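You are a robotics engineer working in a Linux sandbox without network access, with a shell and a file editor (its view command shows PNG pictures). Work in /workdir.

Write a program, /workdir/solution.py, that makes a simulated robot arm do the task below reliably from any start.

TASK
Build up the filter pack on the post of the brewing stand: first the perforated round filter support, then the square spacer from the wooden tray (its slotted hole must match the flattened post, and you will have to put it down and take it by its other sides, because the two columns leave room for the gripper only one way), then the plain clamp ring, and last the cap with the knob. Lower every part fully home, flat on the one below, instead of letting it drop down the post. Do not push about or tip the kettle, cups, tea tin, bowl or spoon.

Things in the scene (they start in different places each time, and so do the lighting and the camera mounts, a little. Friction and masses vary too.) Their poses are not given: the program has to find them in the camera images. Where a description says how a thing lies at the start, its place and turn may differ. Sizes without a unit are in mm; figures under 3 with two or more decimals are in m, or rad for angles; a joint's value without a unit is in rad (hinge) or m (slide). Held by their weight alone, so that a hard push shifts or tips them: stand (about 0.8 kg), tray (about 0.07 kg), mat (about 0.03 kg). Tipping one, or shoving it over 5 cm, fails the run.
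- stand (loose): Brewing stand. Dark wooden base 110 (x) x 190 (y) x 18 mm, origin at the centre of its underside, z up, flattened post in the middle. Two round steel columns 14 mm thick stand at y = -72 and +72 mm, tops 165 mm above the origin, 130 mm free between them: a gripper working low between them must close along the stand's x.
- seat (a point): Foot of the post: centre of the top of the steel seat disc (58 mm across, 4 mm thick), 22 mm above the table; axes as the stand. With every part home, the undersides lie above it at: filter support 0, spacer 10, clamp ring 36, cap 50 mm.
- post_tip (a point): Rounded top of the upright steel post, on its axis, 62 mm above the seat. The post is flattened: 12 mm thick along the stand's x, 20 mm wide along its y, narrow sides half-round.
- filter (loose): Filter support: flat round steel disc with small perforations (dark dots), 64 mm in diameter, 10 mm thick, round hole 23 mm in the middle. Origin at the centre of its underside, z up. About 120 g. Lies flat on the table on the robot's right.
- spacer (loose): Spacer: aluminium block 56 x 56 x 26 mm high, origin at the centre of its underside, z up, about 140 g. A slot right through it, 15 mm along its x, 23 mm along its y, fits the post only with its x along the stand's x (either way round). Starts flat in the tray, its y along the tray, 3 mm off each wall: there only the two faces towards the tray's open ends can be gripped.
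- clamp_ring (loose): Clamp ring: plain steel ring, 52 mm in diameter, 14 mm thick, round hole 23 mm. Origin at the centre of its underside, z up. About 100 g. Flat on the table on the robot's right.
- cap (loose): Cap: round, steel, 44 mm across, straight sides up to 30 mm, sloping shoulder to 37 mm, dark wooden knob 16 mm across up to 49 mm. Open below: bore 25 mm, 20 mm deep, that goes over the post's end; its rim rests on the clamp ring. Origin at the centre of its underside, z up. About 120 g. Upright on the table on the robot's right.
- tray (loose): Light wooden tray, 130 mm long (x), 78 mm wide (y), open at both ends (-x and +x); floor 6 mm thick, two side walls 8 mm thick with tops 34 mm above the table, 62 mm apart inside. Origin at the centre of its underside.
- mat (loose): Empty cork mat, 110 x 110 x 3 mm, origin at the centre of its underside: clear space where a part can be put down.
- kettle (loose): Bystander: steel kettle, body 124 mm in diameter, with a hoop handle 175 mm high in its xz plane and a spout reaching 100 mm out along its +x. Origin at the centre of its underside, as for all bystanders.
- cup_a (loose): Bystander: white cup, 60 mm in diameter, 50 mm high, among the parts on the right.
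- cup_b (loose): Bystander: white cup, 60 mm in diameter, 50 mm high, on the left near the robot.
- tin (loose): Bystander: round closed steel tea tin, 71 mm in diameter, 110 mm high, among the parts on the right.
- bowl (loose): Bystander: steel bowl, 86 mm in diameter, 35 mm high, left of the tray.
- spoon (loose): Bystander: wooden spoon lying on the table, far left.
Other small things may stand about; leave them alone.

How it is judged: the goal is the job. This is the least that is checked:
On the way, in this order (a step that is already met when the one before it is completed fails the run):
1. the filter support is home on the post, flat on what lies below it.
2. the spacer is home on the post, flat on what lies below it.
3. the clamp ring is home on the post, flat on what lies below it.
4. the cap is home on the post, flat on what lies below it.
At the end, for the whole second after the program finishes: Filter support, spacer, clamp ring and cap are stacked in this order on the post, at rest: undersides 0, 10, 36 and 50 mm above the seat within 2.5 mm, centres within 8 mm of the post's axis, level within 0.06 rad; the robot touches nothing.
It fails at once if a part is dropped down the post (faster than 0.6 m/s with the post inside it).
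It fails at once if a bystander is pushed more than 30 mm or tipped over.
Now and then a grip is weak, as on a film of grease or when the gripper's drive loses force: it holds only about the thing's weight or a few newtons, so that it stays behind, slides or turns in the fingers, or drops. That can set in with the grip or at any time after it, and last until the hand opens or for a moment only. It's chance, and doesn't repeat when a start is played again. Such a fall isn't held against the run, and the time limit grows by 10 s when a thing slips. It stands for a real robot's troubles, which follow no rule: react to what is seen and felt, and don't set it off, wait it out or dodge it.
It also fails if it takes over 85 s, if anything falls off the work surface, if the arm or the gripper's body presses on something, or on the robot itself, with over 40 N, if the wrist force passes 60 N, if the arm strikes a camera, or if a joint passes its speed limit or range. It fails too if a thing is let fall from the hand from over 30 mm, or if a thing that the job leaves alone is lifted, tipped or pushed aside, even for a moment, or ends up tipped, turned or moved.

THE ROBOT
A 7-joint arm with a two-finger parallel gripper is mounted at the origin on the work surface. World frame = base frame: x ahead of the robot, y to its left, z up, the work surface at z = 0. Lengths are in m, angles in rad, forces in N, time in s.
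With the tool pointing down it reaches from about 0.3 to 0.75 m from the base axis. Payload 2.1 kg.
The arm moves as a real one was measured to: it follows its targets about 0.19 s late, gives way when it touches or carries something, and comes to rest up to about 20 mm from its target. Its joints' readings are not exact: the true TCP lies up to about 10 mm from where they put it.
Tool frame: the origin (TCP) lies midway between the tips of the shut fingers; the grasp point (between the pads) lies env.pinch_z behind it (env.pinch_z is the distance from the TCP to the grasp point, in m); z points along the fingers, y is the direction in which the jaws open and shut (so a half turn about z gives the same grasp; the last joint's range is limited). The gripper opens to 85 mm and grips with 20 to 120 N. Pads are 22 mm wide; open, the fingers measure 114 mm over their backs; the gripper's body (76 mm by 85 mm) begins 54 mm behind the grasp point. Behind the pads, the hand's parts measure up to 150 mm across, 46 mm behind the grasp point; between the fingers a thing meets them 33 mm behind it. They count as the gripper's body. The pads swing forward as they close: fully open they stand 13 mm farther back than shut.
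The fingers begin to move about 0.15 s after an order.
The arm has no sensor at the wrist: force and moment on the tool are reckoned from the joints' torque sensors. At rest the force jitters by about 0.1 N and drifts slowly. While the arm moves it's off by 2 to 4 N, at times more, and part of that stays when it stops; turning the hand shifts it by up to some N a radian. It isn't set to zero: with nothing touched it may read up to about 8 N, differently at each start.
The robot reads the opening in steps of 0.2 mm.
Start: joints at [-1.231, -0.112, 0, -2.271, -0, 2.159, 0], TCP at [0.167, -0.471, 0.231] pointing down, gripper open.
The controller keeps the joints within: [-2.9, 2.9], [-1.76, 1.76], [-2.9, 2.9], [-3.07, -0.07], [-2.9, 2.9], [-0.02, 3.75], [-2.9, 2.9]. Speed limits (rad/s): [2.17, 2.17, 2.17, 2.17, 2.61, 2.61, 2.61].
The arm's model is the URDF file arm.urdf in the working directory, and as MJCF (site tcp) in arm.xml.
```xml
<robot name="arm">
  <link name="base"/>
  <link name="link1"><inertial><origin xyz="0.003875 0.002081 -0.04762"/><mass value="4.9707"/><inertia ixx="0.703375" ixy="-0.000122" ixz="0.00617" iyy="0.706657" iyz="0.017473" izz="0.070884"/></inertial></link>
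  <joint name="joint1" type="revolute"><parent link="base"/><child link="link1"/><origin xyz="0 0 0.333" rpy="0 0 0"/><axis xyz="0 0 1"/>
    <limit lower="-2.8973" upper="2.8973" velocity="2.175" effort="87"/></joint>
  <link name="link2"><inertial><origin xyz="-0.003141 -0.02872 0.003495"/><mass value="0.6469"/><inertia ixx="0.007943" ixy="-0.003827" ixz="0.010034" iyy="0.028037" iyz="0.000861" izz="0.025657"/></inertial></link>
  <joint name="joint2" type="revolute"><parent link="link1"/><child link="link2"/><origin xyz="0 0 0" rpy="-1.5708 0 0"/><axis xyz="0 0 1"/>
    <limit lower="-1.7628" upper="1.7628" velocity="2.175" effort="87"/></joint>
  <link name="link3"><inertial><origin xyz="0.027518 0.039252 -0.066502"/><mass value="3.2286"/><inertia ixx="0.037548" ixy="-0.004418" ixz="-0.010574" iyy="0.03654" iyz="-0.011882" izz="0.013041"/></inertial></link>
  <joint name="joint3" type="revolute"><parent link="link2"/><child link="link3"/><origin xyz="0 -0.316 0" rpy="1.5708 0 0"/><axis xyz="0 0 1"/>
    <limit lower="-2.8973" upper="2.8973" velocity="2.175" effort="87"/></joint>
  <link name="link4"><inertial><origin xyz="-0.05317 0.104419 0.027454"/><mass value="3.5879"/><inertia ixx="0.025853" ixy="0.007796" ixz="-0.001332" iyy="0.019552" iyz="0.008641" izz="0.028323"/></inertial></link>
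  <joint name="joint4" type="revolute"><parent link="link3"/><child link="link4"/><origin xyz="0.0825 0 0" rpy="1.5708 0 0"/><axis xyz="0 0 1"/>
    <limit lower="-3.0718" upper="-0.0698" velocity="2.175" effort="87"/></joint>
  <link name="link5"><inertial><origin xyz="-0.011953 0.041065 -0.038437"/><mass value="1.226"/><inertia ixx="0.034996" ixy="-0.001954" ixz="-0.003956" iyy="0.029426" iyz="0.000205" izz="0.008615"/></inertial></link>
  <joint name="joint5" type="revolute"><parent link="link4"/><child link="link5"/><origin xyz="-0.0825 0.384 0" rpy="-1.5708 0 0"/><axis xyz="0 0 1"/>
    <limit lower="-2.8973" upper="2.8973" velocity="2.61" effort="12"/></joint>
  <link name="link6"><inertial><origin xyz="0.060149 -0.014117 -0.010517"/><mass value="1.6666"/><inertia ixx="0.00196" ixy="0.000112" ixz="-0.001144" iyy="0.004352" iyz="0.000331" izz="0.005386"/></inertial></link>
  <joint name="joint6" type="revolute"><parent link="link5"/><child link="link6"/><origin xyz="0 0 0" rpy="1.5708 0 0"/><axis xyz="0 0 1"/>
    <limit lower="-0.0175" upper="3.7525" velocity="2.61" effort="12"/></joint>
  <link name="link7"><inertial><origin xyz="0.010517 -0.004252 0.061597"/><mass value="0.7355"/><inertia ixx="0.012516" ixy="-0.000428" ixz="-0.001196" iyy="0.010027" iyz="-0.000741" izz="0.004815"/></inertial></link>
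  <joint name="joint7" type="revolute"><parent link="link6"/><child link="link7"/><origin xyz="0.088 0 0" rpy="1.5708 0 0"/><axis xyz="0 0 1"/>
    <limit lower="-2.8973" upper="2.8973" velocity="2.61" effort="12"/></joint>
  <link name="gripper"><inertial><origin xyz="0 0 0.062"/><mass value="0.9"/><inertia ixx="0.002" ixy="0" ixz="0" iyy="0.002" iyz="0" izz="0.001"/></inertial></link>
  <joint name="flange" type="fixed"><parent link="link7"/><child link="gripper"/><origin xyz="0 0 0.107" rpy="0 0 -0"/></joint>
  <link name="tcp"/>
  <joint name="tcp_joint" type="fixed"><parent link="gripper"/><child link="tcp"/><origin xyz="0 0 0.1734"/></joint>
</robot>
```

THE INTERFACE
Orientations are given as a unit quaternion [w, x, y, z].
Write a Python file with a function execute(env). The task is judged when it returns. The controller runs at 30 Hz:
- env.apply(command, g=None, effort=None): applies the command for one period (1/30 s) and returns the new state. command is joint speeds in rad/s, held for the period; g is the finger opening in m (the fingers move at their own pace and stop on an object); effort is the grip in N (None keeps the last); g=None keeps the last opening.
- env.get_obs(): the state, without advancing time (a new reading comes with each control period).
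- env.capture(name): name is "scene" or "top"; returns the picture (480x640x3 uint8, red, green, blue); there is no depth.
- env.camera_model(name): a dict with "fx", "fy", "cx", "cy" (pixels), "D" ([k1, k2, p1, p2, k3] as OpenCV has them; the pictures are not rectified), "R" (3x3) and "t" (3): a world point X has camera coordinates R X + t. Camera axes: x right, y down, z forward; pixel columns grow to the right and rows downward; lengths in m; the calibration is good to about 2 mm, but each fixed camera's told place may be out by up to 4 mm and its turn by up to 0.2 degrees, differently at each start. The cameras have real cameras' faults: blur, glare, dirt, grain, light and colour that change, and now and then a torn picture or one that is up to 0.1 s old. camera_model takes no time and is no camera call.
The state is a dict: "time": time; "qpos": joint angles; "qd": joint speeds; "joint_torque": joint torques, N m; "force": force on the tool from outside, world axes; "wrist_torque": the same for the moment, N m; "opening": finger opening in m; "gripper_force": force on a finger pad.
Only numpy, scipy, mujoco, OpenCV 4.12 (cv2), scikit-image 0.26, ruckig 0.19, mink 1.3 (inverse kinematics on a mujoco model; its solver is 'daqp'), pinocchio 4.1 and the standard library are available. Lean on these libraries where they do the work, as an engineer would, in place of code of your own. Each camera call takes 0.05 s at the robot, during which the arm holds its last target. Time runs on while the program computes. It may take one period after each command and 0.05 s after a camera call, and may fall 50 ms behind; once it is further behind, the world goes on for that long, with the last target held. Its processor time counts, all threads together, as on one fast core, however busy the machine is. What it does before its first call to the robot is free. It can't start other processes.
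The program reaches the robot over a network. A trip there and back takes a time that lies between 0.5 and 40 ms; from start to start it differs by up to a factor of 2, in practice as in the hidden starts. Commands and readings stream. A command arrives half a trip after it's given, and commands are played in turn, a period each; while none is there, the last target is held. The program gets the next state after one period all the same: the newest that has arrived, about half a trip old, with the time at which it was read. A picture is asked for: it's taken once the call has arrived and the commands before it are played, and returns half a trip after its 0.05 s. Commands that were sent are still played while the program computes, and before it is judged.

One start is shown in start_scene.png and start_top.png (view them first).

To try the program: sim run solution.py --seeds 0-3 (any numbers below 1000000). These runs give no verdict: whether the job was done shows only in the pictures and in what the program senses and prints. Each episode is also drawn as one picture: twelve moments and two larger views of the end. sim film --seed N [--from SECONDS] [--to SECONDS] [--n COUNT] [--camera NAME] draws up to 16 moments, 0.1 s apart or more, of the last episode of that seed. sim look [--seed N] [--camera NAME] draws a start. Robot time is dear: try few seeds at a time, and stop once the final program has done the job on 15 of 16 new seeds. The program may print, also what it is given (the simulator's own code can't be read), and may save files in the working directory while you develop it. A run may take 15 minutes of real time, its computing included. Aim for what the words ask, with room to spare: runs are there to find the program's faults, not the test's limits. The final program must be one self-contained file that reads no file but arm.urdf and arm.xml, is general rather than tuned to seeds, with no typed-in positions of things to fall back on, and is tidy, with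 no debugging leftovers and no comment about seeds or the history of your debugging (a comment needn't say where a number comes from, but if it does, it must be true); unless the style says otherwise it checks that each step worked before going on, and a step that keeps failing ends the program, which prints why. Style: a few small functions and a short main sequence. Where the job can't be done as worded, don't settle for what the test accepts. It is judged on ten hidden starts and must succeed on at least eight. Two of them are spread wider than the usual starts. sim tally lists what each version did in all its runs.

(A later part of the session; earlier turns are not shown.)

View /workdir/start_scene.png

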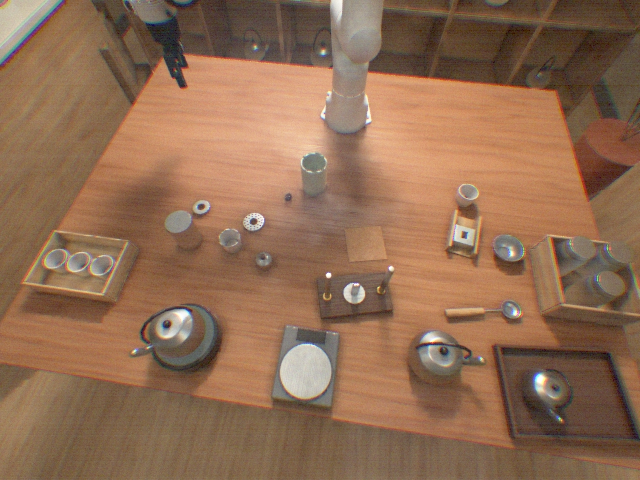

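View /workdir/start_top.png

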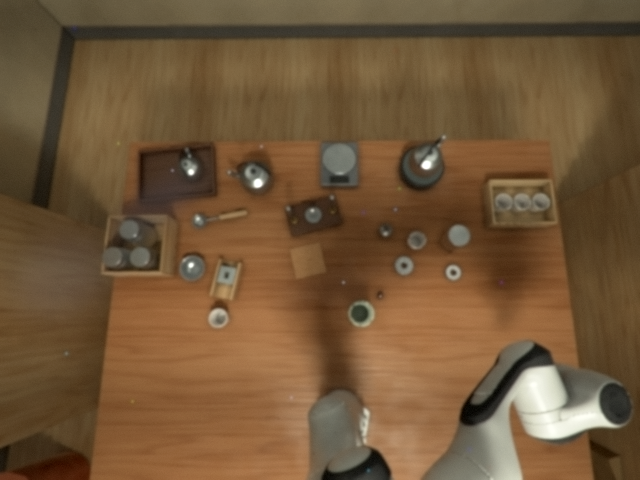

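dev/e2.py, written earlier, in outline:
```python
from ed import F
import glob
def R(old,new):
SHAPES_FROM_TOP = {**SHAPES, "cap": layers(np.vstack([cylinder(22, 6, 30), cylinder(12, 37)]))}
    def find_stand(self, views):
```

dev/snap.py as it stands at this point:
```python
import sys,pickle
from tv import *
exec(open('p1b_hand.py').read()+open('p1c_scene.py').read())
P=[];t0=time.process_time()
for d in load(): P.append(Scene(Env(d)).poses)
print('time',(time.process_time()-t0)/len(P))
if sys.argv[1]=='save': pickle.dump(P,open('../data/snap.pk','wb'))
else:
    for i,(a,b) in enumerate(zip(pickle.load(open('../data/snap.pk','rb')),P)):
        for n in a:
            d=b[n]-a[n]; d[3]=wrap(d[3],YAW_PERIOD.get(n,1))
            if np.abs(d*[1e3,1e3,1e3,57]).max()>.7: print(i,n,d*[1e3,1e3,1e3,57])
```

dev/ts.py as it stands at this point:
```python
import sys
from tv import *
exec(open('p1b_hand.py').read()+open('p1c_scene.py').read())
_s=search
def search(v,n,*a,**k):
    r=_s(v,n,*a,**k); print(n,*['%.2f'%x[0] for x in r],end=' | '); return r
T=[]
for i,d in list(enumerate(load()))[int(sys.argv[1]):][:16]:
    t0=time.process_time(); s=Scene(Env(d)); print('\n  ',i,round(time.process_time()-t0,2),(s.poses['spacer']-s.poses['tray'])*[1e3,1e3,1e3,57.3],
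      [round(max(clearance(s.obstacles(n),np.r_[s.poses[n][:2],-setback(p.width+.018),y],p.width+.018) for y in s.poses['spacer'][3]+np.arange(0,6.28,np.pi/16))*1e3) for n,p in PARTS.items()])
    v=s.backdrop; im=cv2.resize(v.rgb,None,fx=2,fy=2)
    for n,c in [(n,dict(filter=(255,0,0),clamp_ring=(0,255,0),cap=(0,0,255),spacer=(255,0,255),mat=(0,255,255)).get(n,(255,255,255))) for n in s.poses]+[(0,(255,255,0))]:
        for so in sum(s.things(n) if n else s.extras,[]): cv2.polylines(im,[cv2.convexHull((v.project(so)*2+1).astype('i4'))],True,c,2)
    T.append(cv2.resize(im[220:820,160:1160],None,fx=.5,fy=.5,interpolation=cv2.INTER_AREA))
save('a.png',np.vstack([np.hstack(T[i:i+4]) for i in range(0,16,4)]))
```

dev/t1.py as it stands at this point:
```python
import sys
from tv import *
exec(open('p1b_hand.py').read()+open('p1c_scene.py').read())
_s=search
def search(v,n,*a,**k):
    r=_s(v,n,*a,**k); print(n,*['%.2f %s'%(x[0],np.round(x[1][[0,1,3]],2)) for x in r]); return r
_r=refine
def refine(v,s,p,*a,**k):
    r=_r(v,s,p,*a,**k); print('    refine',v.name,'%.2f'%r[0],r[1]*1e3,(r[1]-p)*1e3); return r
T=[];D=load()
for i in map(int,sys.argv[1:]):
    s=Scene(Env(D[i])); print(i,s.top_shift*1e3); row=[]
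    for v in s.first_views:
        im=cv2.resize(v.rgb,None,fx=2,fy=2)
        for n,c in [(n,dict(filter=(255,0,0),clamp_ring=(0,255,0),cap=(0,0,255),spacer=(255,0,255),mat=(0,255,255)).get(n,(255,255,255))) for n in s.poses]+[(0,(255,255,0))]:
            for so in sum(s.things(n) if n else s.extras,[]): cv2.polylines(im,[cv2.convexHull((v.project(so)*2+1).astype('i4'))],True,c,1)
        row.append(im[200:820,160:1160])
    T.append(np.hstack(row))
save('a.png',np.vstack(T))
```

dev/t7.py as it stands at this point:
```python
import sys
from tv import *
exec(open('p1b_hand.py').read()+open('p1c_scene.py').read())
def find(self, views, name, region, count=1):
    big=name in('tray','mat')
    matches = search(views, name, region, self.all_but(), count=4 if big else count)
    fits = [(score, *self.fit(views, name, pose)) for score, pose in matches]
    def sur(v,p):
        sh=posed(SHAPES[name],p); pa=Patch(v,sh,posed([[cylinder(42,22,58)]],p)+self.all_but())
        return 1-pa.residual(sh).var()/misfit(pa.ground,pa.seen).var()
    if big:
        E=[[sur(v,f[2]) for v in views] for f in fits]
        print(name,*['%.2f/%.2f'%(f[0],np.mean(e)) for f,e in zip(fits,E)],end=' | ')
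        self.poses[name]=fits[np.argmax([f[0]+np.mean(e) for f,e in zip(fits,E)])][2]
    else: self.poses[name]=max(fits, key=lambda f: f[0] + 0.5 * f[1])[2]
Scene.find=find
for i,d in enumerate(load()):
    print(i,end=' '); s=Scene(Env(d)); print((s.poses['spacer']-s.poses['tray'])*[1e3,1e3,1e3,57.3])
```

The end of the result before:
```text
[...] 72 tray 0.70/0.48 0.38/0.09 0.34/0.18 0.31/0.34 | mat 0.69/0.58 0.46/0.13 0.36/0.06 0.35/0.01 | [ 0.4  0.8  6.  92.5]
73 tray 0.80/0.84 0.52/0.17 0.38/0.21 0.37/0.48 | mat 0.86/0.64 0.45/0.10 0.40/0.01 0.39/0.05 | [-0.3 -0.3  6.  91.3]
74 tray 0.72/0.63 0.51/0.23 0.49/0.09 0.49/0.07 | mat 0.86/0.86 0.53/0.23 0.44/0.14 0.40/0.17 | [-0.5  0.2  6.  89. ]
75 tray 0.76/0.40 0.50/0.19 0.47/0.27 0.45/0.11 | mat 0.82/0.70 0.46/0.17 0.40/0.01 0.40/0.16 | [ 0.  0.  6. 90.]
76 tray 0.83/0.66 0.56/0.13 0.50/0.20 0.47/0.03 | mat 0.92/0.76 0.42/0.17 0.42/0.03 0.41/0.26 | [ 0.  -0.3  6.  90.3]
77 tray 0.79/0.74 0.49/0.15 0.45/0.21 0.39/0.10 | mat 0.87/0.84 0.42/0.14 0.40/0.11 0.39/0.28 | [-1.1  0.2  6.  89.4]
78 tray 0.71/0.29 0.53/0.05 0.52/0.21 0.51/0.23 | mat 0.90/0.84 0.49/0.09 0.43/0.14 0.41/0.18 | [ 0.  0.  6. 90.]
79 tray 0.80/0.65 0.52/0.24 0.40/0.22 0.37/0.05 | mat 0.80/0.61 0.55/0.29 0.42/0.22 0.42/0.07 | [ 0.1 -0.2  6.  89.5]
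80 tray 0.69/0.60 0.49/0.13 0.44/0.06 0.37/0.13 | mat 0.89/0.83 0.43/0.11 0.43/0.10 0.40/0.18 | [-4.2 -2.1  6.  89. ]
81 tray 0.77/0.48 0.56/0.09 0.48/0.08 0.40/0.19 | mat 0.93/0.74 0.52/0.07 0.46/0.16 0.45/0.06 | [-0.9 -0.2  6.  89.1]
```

```bash
cd /workdir/dev; cat > t8.py <<'EOF'
import sys,pickle
exec(open('t7.py').read().split('for i,d in enumerate')[0].replace("print(name,","(name,").replace(",end=' | ')",")"))
a,b,c=TEMPLATES['tray']
d_=(GREY,28,[(box(130,78,0),.4),(box(56,56,0),1),(box(23,15,0),.6)])
e=(LIGHT,32,[(box(23,15,0),-1)])
f=(GREY,25,[(box(130,78,0),1)])
C=dict(abc=[a,b,c],abce=[a,b,c,e],dbc=[d_,b,c],dbce=[d_,b,c,e],dbcef=[d_,b,c,e,f],fbce=[f,b,c,e],fce=[f,c,e]); R={}
for i,d in enumerate(load()):
    TEMPLATES['tray']=C['abc']; s=Scene(Env(d)); p=s.poses['tray']
    for k in C:
        TEMPLATES['tray']=C[k]; M=search(s.first_views,'tray',REACH&LEFT,s.things('stand'),count=4)
        ok=[m for m in M if np.linalg.norm((m[1]-p)[:2])<.015]
        t=ok[0] if ok else (0,p)
        R.setdefault(k,[]).append((t[0],max(m[0] for m in M if m is not t),np.linalg.norm((t[1]-p)[:2])*1e3,abs(wrap(t[1][3]-p[3],np.pi))*57))
np.set_printoptions(precision=2)
for k,r in R.items():
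    r=np.array(r); m=r[:,0]-r[:,1]; print(k,'true',np.sort(r[:,0])[:3],'false',r[:,1].max().round(2),'margin',np.sort(m)[:5],np.argsort(m)[:5],m.mean().round(2),'err',r[:,2:].max(0),r[:,2:].argmax(0))
EOF
python t8.py
```

```text
abc true [0.37 0.5  0.54] false 0.57 margin [-0.04  0.02  0.04  0.07  0.07] [68 34 64 33  8] 0.21 err [ 5.99 10.02] [ 4 43]
abce true [0.46 0.52 0.58] false 0.54 margin [0.13 0.15 0.16 0.17 0.18] [68 27 34 20 28] 0.27 err [3.74 8.82] [63 64]
dbc true [0.38 0.47 0.55] false 0.63 margin [-0.12 -0.1  -0.07 -0.03  0.  ] [68 34  8 64 56] 0.18 err [ 8.11 12.73] [70 48]
dbce true [0.47 0.5  0.58] false 0.54 margin [0.08 0.08 0.11 0.13 0.15] [34 68  8 56 64] 0.26 err [ 3.74 33.78] [63 34]
dbcef true [0.49 0.5  0.57] false 0.55 margin [0.04 0.06 0.08 0.09 0.12] [34 68  8 56 55] 0.23 err [ 4.17 17.19] [54  8]
fbce true [0.43 0.45 0.52] false 0.49 margin [0.03 0.05 0.05 0.07 0.12] [34 68  8 56 55] 0.24 err [ 4.73 17.19] [33  8]
fce true [0.52 0.56 0.56] false 0.58 margin [0.07 0.09 0.11 0.12 0.13] [34 55 49 68 58] 0.24 err [ 5.46 40.98] [80 42]
```

```bash
cd /workdir/dev; cat > e3.py <<'EOF'
from e2 import R
R('''(box(56, 56, 0), 1.3), (box(23, 15, 0), 0)])],''','''(box(56, 56, 0), 1.3), (box(23, 15, 0), 0)]),
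             (LIGHT, 32, [(box(23, 15, 0), -1)])],''')
R('''    def find_again(self, name, last_seen):
        """Look for a lost part with the arm out of the way; it may have dropped onto the post."""''','''    def find_again(self, name, last_seen, felt_home):
        """Look for a part with the arm out of the way; it may have dropped onto the post.

        One that was felt to go home counts as home unless it shows somewhere else.
        """''')
R('''        if score < 0.78 and evidence > PARTS[name].shows + 0.12 * (score > 0.6):
''','''        if (felt_home and score < 0.7) or (score < 0.78 and evidence > PARTS[name].shows + 0.12 * (score > 0.6)):
''')
R('def recover(arm, scene, name, park):','def recover(arm, scene, name, park, felt_home):')
R('scene.find_again(name, last_seen)','scene.find_again(name, last_seen, felt_home)')
R('''    for _ in range(ATTEMPTS):
        try:''','''    for _ in range(ATTEMPTS):
        felt_home = False
        try:''')
R('''            if fits and flat and thread(arm, scene, name, underside):
''','''            felt_home = fits and flat and thread(arm, scene, name, underside)
            if felt_home:
''')
R('            recover(arm, scene, name, park)\n','            recover(arm, scene, name, park, felt_home)\n')
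EOF
python e3.py; python snap.py cmp; python ts.py 66 | cut -c1-330; cp a.png b.png; python t1.py 68 80 | grep -A3 -E '^(tray|cap|trinket)'
```

View /workdir/dev/b.png

View /workdir/dev/a.png

```text
time 2.382051293353659
48 stand [ 383.9 -325.5    0.    70.4]
48 cap [5.3 3.1 0.  0. ]
49 cap [  2.6 -10.9   0.    0. ]
stand 0.52 0.42 0.39 0.38 | tray 0.72 0.47 | tin 0.93 0.48 | cup 0.83 | filter 0.94 0.85 0.57 0.54 | clamp_ring 0.92 0.80 0.68 0.52 | cap 0.88 0.69 0.51 0.45 | kettle 0.73 | bowl 0.91 | cup 0.78 | tin 0.76 0.33 | mat 0.89 0.45 0.44 | trinket 0.75 0.57 0.54 0.54 | 
   66 2.31 [ 0.8 -0.   6.  91. ] [60, 7, 58, 16]
stand 0.66 0.48 0.40 0.39 | tray 0.76 0.48 | tin 0.89 0.63 | cup 0.78 | filter 0.93 0.85 0.60 0.57 | clamp_ring 0.92 0.80 0.71 0.49 | cap 0.89 0.71 0.54 0.48 | kettle 0.82 | bowl 0.95 | cup 0.80 | tin 0.75 0.46 | mat 0.79 0.41 0.38 | trinket 0.78 0.53 0.52 0.51 | 
   67 2.36 [-0.2 -0.2  6.  90.6] [34, 9, 31, 16]
stand 0.66 0.39 0.38 0.37 | tray 0.46 0.33 | tin 0.90 0.47 | cup 0.77 | filter 0.93 0.84 0.49 0.46 | clamp_ring 0.94 0.80 0.55 0.43 | cap 0.81 0.63 0.49 0.38 | kettle 0.79 | bowl 0.81 | cup 0.55 | tin 0.49 0.44 | mat 0.73 0.38 0.36 | trinket 0.67 0.65 0.52 0.50 | 
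   68 2.3 [ 1.3 -0.4  6.  88.5] [36, 9, 96, 9]
stand 0.58 0.49 0.36 0.31 | tray 0.79 0.42 | tin 0.87 0.51 | cup 0.90 | filter 0.89 0.85 0.50 0.41 | clamp_ring 0.93 0.80 0.65 0.43 | cap 0.90 0.69 0.55 0.48 | kettle 0.81 | bowl 0.95 | cup 0.86 | tin 0.54 0.39 | mat 0.84 0.52 0.52 | trinket 0.86 0.47 0.47 0.44 | 
   69 2.34 [ 0.6  0.   6.  91.1] [29, 9, 33, 38]
stand 0.67 0.46 0.38 0.38 | tray 0.76 0.41 | tin 0.91 0.48 | cup 0.79 | filter 0.94 0.86 0.60 0.58 | clamp_ring 0.92 0.78 0.70 0.50 | cap 0.89 0.66 0.49 0.44 | kettle 0.83 | bowl 0.95 | cup 0.82 | tin 0.79 0.73 | mat 0.91 0.44 0.43 | trinket 0.82 0.58 0.55 0.55 | 
   70 2.29 [-0.5 -0.4  6.  89.5] [46, 9, 44, 43]
stand 0.67 0.47 0.36 0.36 | tray 0.76 0.46 | tin 0.95 0.50 | cup 0.75 | filter 0.95 0.86 0.50 0.48 | clamp_ring 0.94 0.82 0.62 0.47 | cap 0.86 0.69 0.50 0.45 | kettle 0.84 | bowl 0.94 | cup 0.78 | tin 0.34 0.32 | mat 0.82 0.45 0.44 | trinket 0.84 0.55 0.49 0.49 | 
   71 2.31 [-1.2 -0.1  6.  89. ] [45, 8, 143, 30]
stand 0.67 0.42 0.41 0.38 | tray 0.73 0.39 | tin 0.86 0.47 | cup 0.78 | filter 0.89 0.85 0.61 0.40 | clamp_ring 0.91 0.81 0.73 0.40 | cap 0.87 0.71 0.64 0.42 | kettle 0.64 | bowl 0.81 | cup 0.62 | tin 0.34 0.31 | mat 0.69 0.46 0.36 | trinket 0.76 0.58 0.41 0.40 | 
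   72 2.41 [ 0.4  0.8  6.  92.5] [30, 7, 38, 26]
stand 0.49 0.45 0.37 0.34 | tray 0.77 0.47 | tin 0.90 0.50 | cup 0.81 | filter 0.92 0.82 0.71 0.67 | clamp_ring 0.87 0.78 0.75 0.60 | cap 0.87 0.74 0.55 0.50 | kettle 0.75 | bowl 0.94 | cup 0.78 | tin 0.78 0.45 | mat 0.86 0.45 0.40 | trinket 0.79 0.54 0.54 0.50 | 
   73 2.13 [-0.4 -0.2  6.  91.1] [60, 8, 118, 20]
stand 0.66 0.41 0.39 0.35 | tray 0.74 0.47 | tin 0.90 0.49 | cup 0.68 | filter 0.91 0.84 0.60 0.57 | clamp_ring 0.88 0.75 0.72 0.48 | cap 0.88 0.72 0.50 0.46 | kettle 0.79 | bowl 0.96 | cup 0.79 | tin 0.79 0.42 | mat 0.86 0.53 0.44 | trinket 0.86 0.54 0.50 0.49 | 
   74 2.26 [-0.5  0.2  6.  89. ] [124, 8, 15, 20]
stand 0.54 0.38 0.36 0.36 | tray 0.72 0.45 | tin 0.87 0.45 | cup 0.79 | filter 0.91 0.85 0.62 0.46 | clamp_ring 0.91 0.83 0.74 0.43 | cap 0.90 0.65 0.64 0.42 | kettle 0.81 | bowl 0.96 | cup 0.80 | tin 0.47 0.35 | mat 0.82 0.46 0.40 | trinket 0.85 0.56 0.54 0.52 | 
   75 2.21 [ 0.  0.  6. 90.] [30, 9, 15, 58]
stand 0.56 0.40 0.35 0.32 | tray 0.77 0.47 | tin 0.86 0.54 | cup 0.84 | filter 0.93 0.85 0.54 0.42 | clamp_ring 0.91 0.76 0.67 0.38 | cap 0.90 0.70 0.48 0.41 | kettle 0.84 | bowl 0.96 | cup 0.83 | tin 0.37 0.35 | mat 0.92 0.42 0.42 | trinket 0.59 0.52 0.49 0.48 | 
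   76 2.18 [ 0.  -0.3  6.  90.3] [25, 9, 50, 48]
stand 0.61 0.40 0.37 0.37 | tray 0.79 0.38 | tin 0.84 0.45 | cup 0.79 | filter 0.94 0.80 0.56 0.56 | clamp_ring 0.84 0.79 0.67 0.48 | cap 0.88 0.69 0.52 0.43 | kettle 0.85 | bowl 0.95 | cup 0.81 | tin 0.76 0.35 | mat 0.87 0.42 0.40 | trinket 0.81 0.62 0.53 0.46 | 
   77 2.16 [-1.   0.2  6.  89.4] [26, 9, 22, 73]
stand 0.62 0.35 0.32 0.32 | tray 0.73 0.47 | tin 0.94 0.49 | cup 0.79 | filter 0.95 0.84 0.56 0.55 | clamp_ring 0.94 0.81 0.67 0.50 | cap 0.85 0.69 0.51 0.46 | kettle 0.80 | bowl 0.95 | cup 0.80 | tin 0.77 0.43 | mat 0.90 0.49 0.43 | trinket 0.84 0.56 0.52 0.51 | 
   78 2.18 [ 0.  0.  6. 90.] [67, 8, 46, 18]
stand 0.66 0.51 0.49 0.48 | tray 0.78 0.51 | tin 0.55 0.44 | cup 0.67 | filter 0.84 0.74 0.65 0.39 | clamp_ring 0.72 0.69 0.66 0.38 | cap 0.69 0.59 0.51 0.45 | kettle 0.73 | bowl 0.93 | cup 0.79 | tin 0.34 0.28 | mat 0.80 0.55 0.42 | trinket 0.49 0.48 0.45 0.45 | 
   79 2.35 [ 0.1 -0.2  6.  89.5] [28, 9, 40, 43]
stand 0.60 0.42 0.36 0.35 | tray 0.67 0.41 | tin 0.95 0.48 | cup 0.81 | filter 0.93 0.86 0.58 0.50 | clamp_ring 0.92 0.79 0.73 0.47 | cap 0.89 0.69 0.53 0.42 | kettle 0.81 | bowl 0.87 | cup 0.73 | tin 0.33 0.31 | mat 0.89 0.43 0.43 | trinket 0.76 0.61 0.50 0.49 | 
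   80 2.23 [-2.6 -1.3  6.  89.6] [63, 9, 19, 18]
stand 0.64 0.38 0.38 0.36 | tray 0.76 0.54 | tin 0.90 0.47 | cup 0.80 | filter 0.93 0.86 0.67 0.37 | clamp_ring 0.90 0.79 0.75 0.34 | cap 0.86 0.70 0.53 0.42 | kettle 0.82 | bowl 0.94 | cup 0.80 | tin 0.40 0.33 | mat 0.93 0.52 0.46 | trinket 0.60 0.49 0.48 0.48 | 
   81 2.09 [-0.7 -0.1  6.  89.2] [81, 8, 24, 93]
tray 0.46 [0.5 0.3 2.9] 0.33 [0.7 0.2 0. ]
    refine scene 0.65 [ 528.6  274.     0.  2728. ] [   0.6   -2.     0.  -151.8]
    refine scene 0.53 [738.3 243.8   0.   17.1] [ 0.3  0.8  0.  17.1]
tin 0.90 [ 0.7 -0.2  0. ] 0.47 [ 0.5 -0.2  0. ]
--
cap 0.81 [ 0.6 -0.3  0. ] 0.63 [ 0.5 -0.1  0. ] 0.49 [ 0.6 -0.4  0. ] 0.38 [ 0.7 -0.   0. ]
    refine top 0.68 [ 639.4 -320.2    0.     0. ] [ 6.4 -5.2  0.   0. ]
    refine scene 0.63 [ 457.6 -136.7    0.     0. ] [7.6 1.3 0.  0. ]
    refine scene 0.46 [ 576.9 -390.8    0.     0. ] [ 0.9 -0.8  0.   0. ]
--
trinket 0.67 [0.7 0.3 0. ] 0.65 [0.4 0.4 0. ] 0.52 [ 0.1 -0.3  0. ] 0.50 [ 0.7 -0.4  0. ]
    refine scene 0.63 [ 529.9  273.6    6.  4271.7] [  1.3  -0.4   0.  -27. ]
68 [-5.8  0.8  0. ]
stand 0.60 [0.6 0.1 0.5] 0.42 [0.4 0.5 2.6] 0.36 [ 0.6 -0.4  0.5] 0.35 [0.6 0.  0.5]
--
tray 0.67 [0.6 0.4 0.5] 0.41 [0.3 0.4 0.3]
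    refine scene 0.72 [566.  417.7   0.  490.2] [  2.    0.7   0.  -33.4]
    refine scene 0.70 [337.2 411.6   0.  233.6] [-10.8   3.6   0.  -28.2]
tin 0.95 [ 0.6 -0.3  0. ] 0.48 [ 0.5 -0.2  0. ]
--
cap 0.89 [ 0.6 -0.2  0. ] 0.69 [ 0.5 -0.2  0. ] 0.53 [ 0.7 -0.2  0. ] 0.42 [0.4 0.  0. ]
    refine scene 0.77 [ 565.2 -254.     0.     0. ] [ 1.2 -5.   0.   0. ]
    refine scene 0.57 [ 447.9 -239.6    0.     0. ] [0.9 0.4 0.  0. ]
    refine scene 0.41 [ 660.4 -170.6    0.     0. ] [0.4 0.4 0.  0. ]
--
trinket 0.76 [ 0.4 -0.1  0. ] 0.61 [0.4 0.4 0. ] 0.50 [0.6 0.3 0. ] 0.49 [0.7 0.4 0. ]
    refine scene 0.48 [ 563.4  416.4    6.  2054.2] [-2.6 -1.3  0.  -6.8]
80 [-7.8 -6.9  0. ]
```

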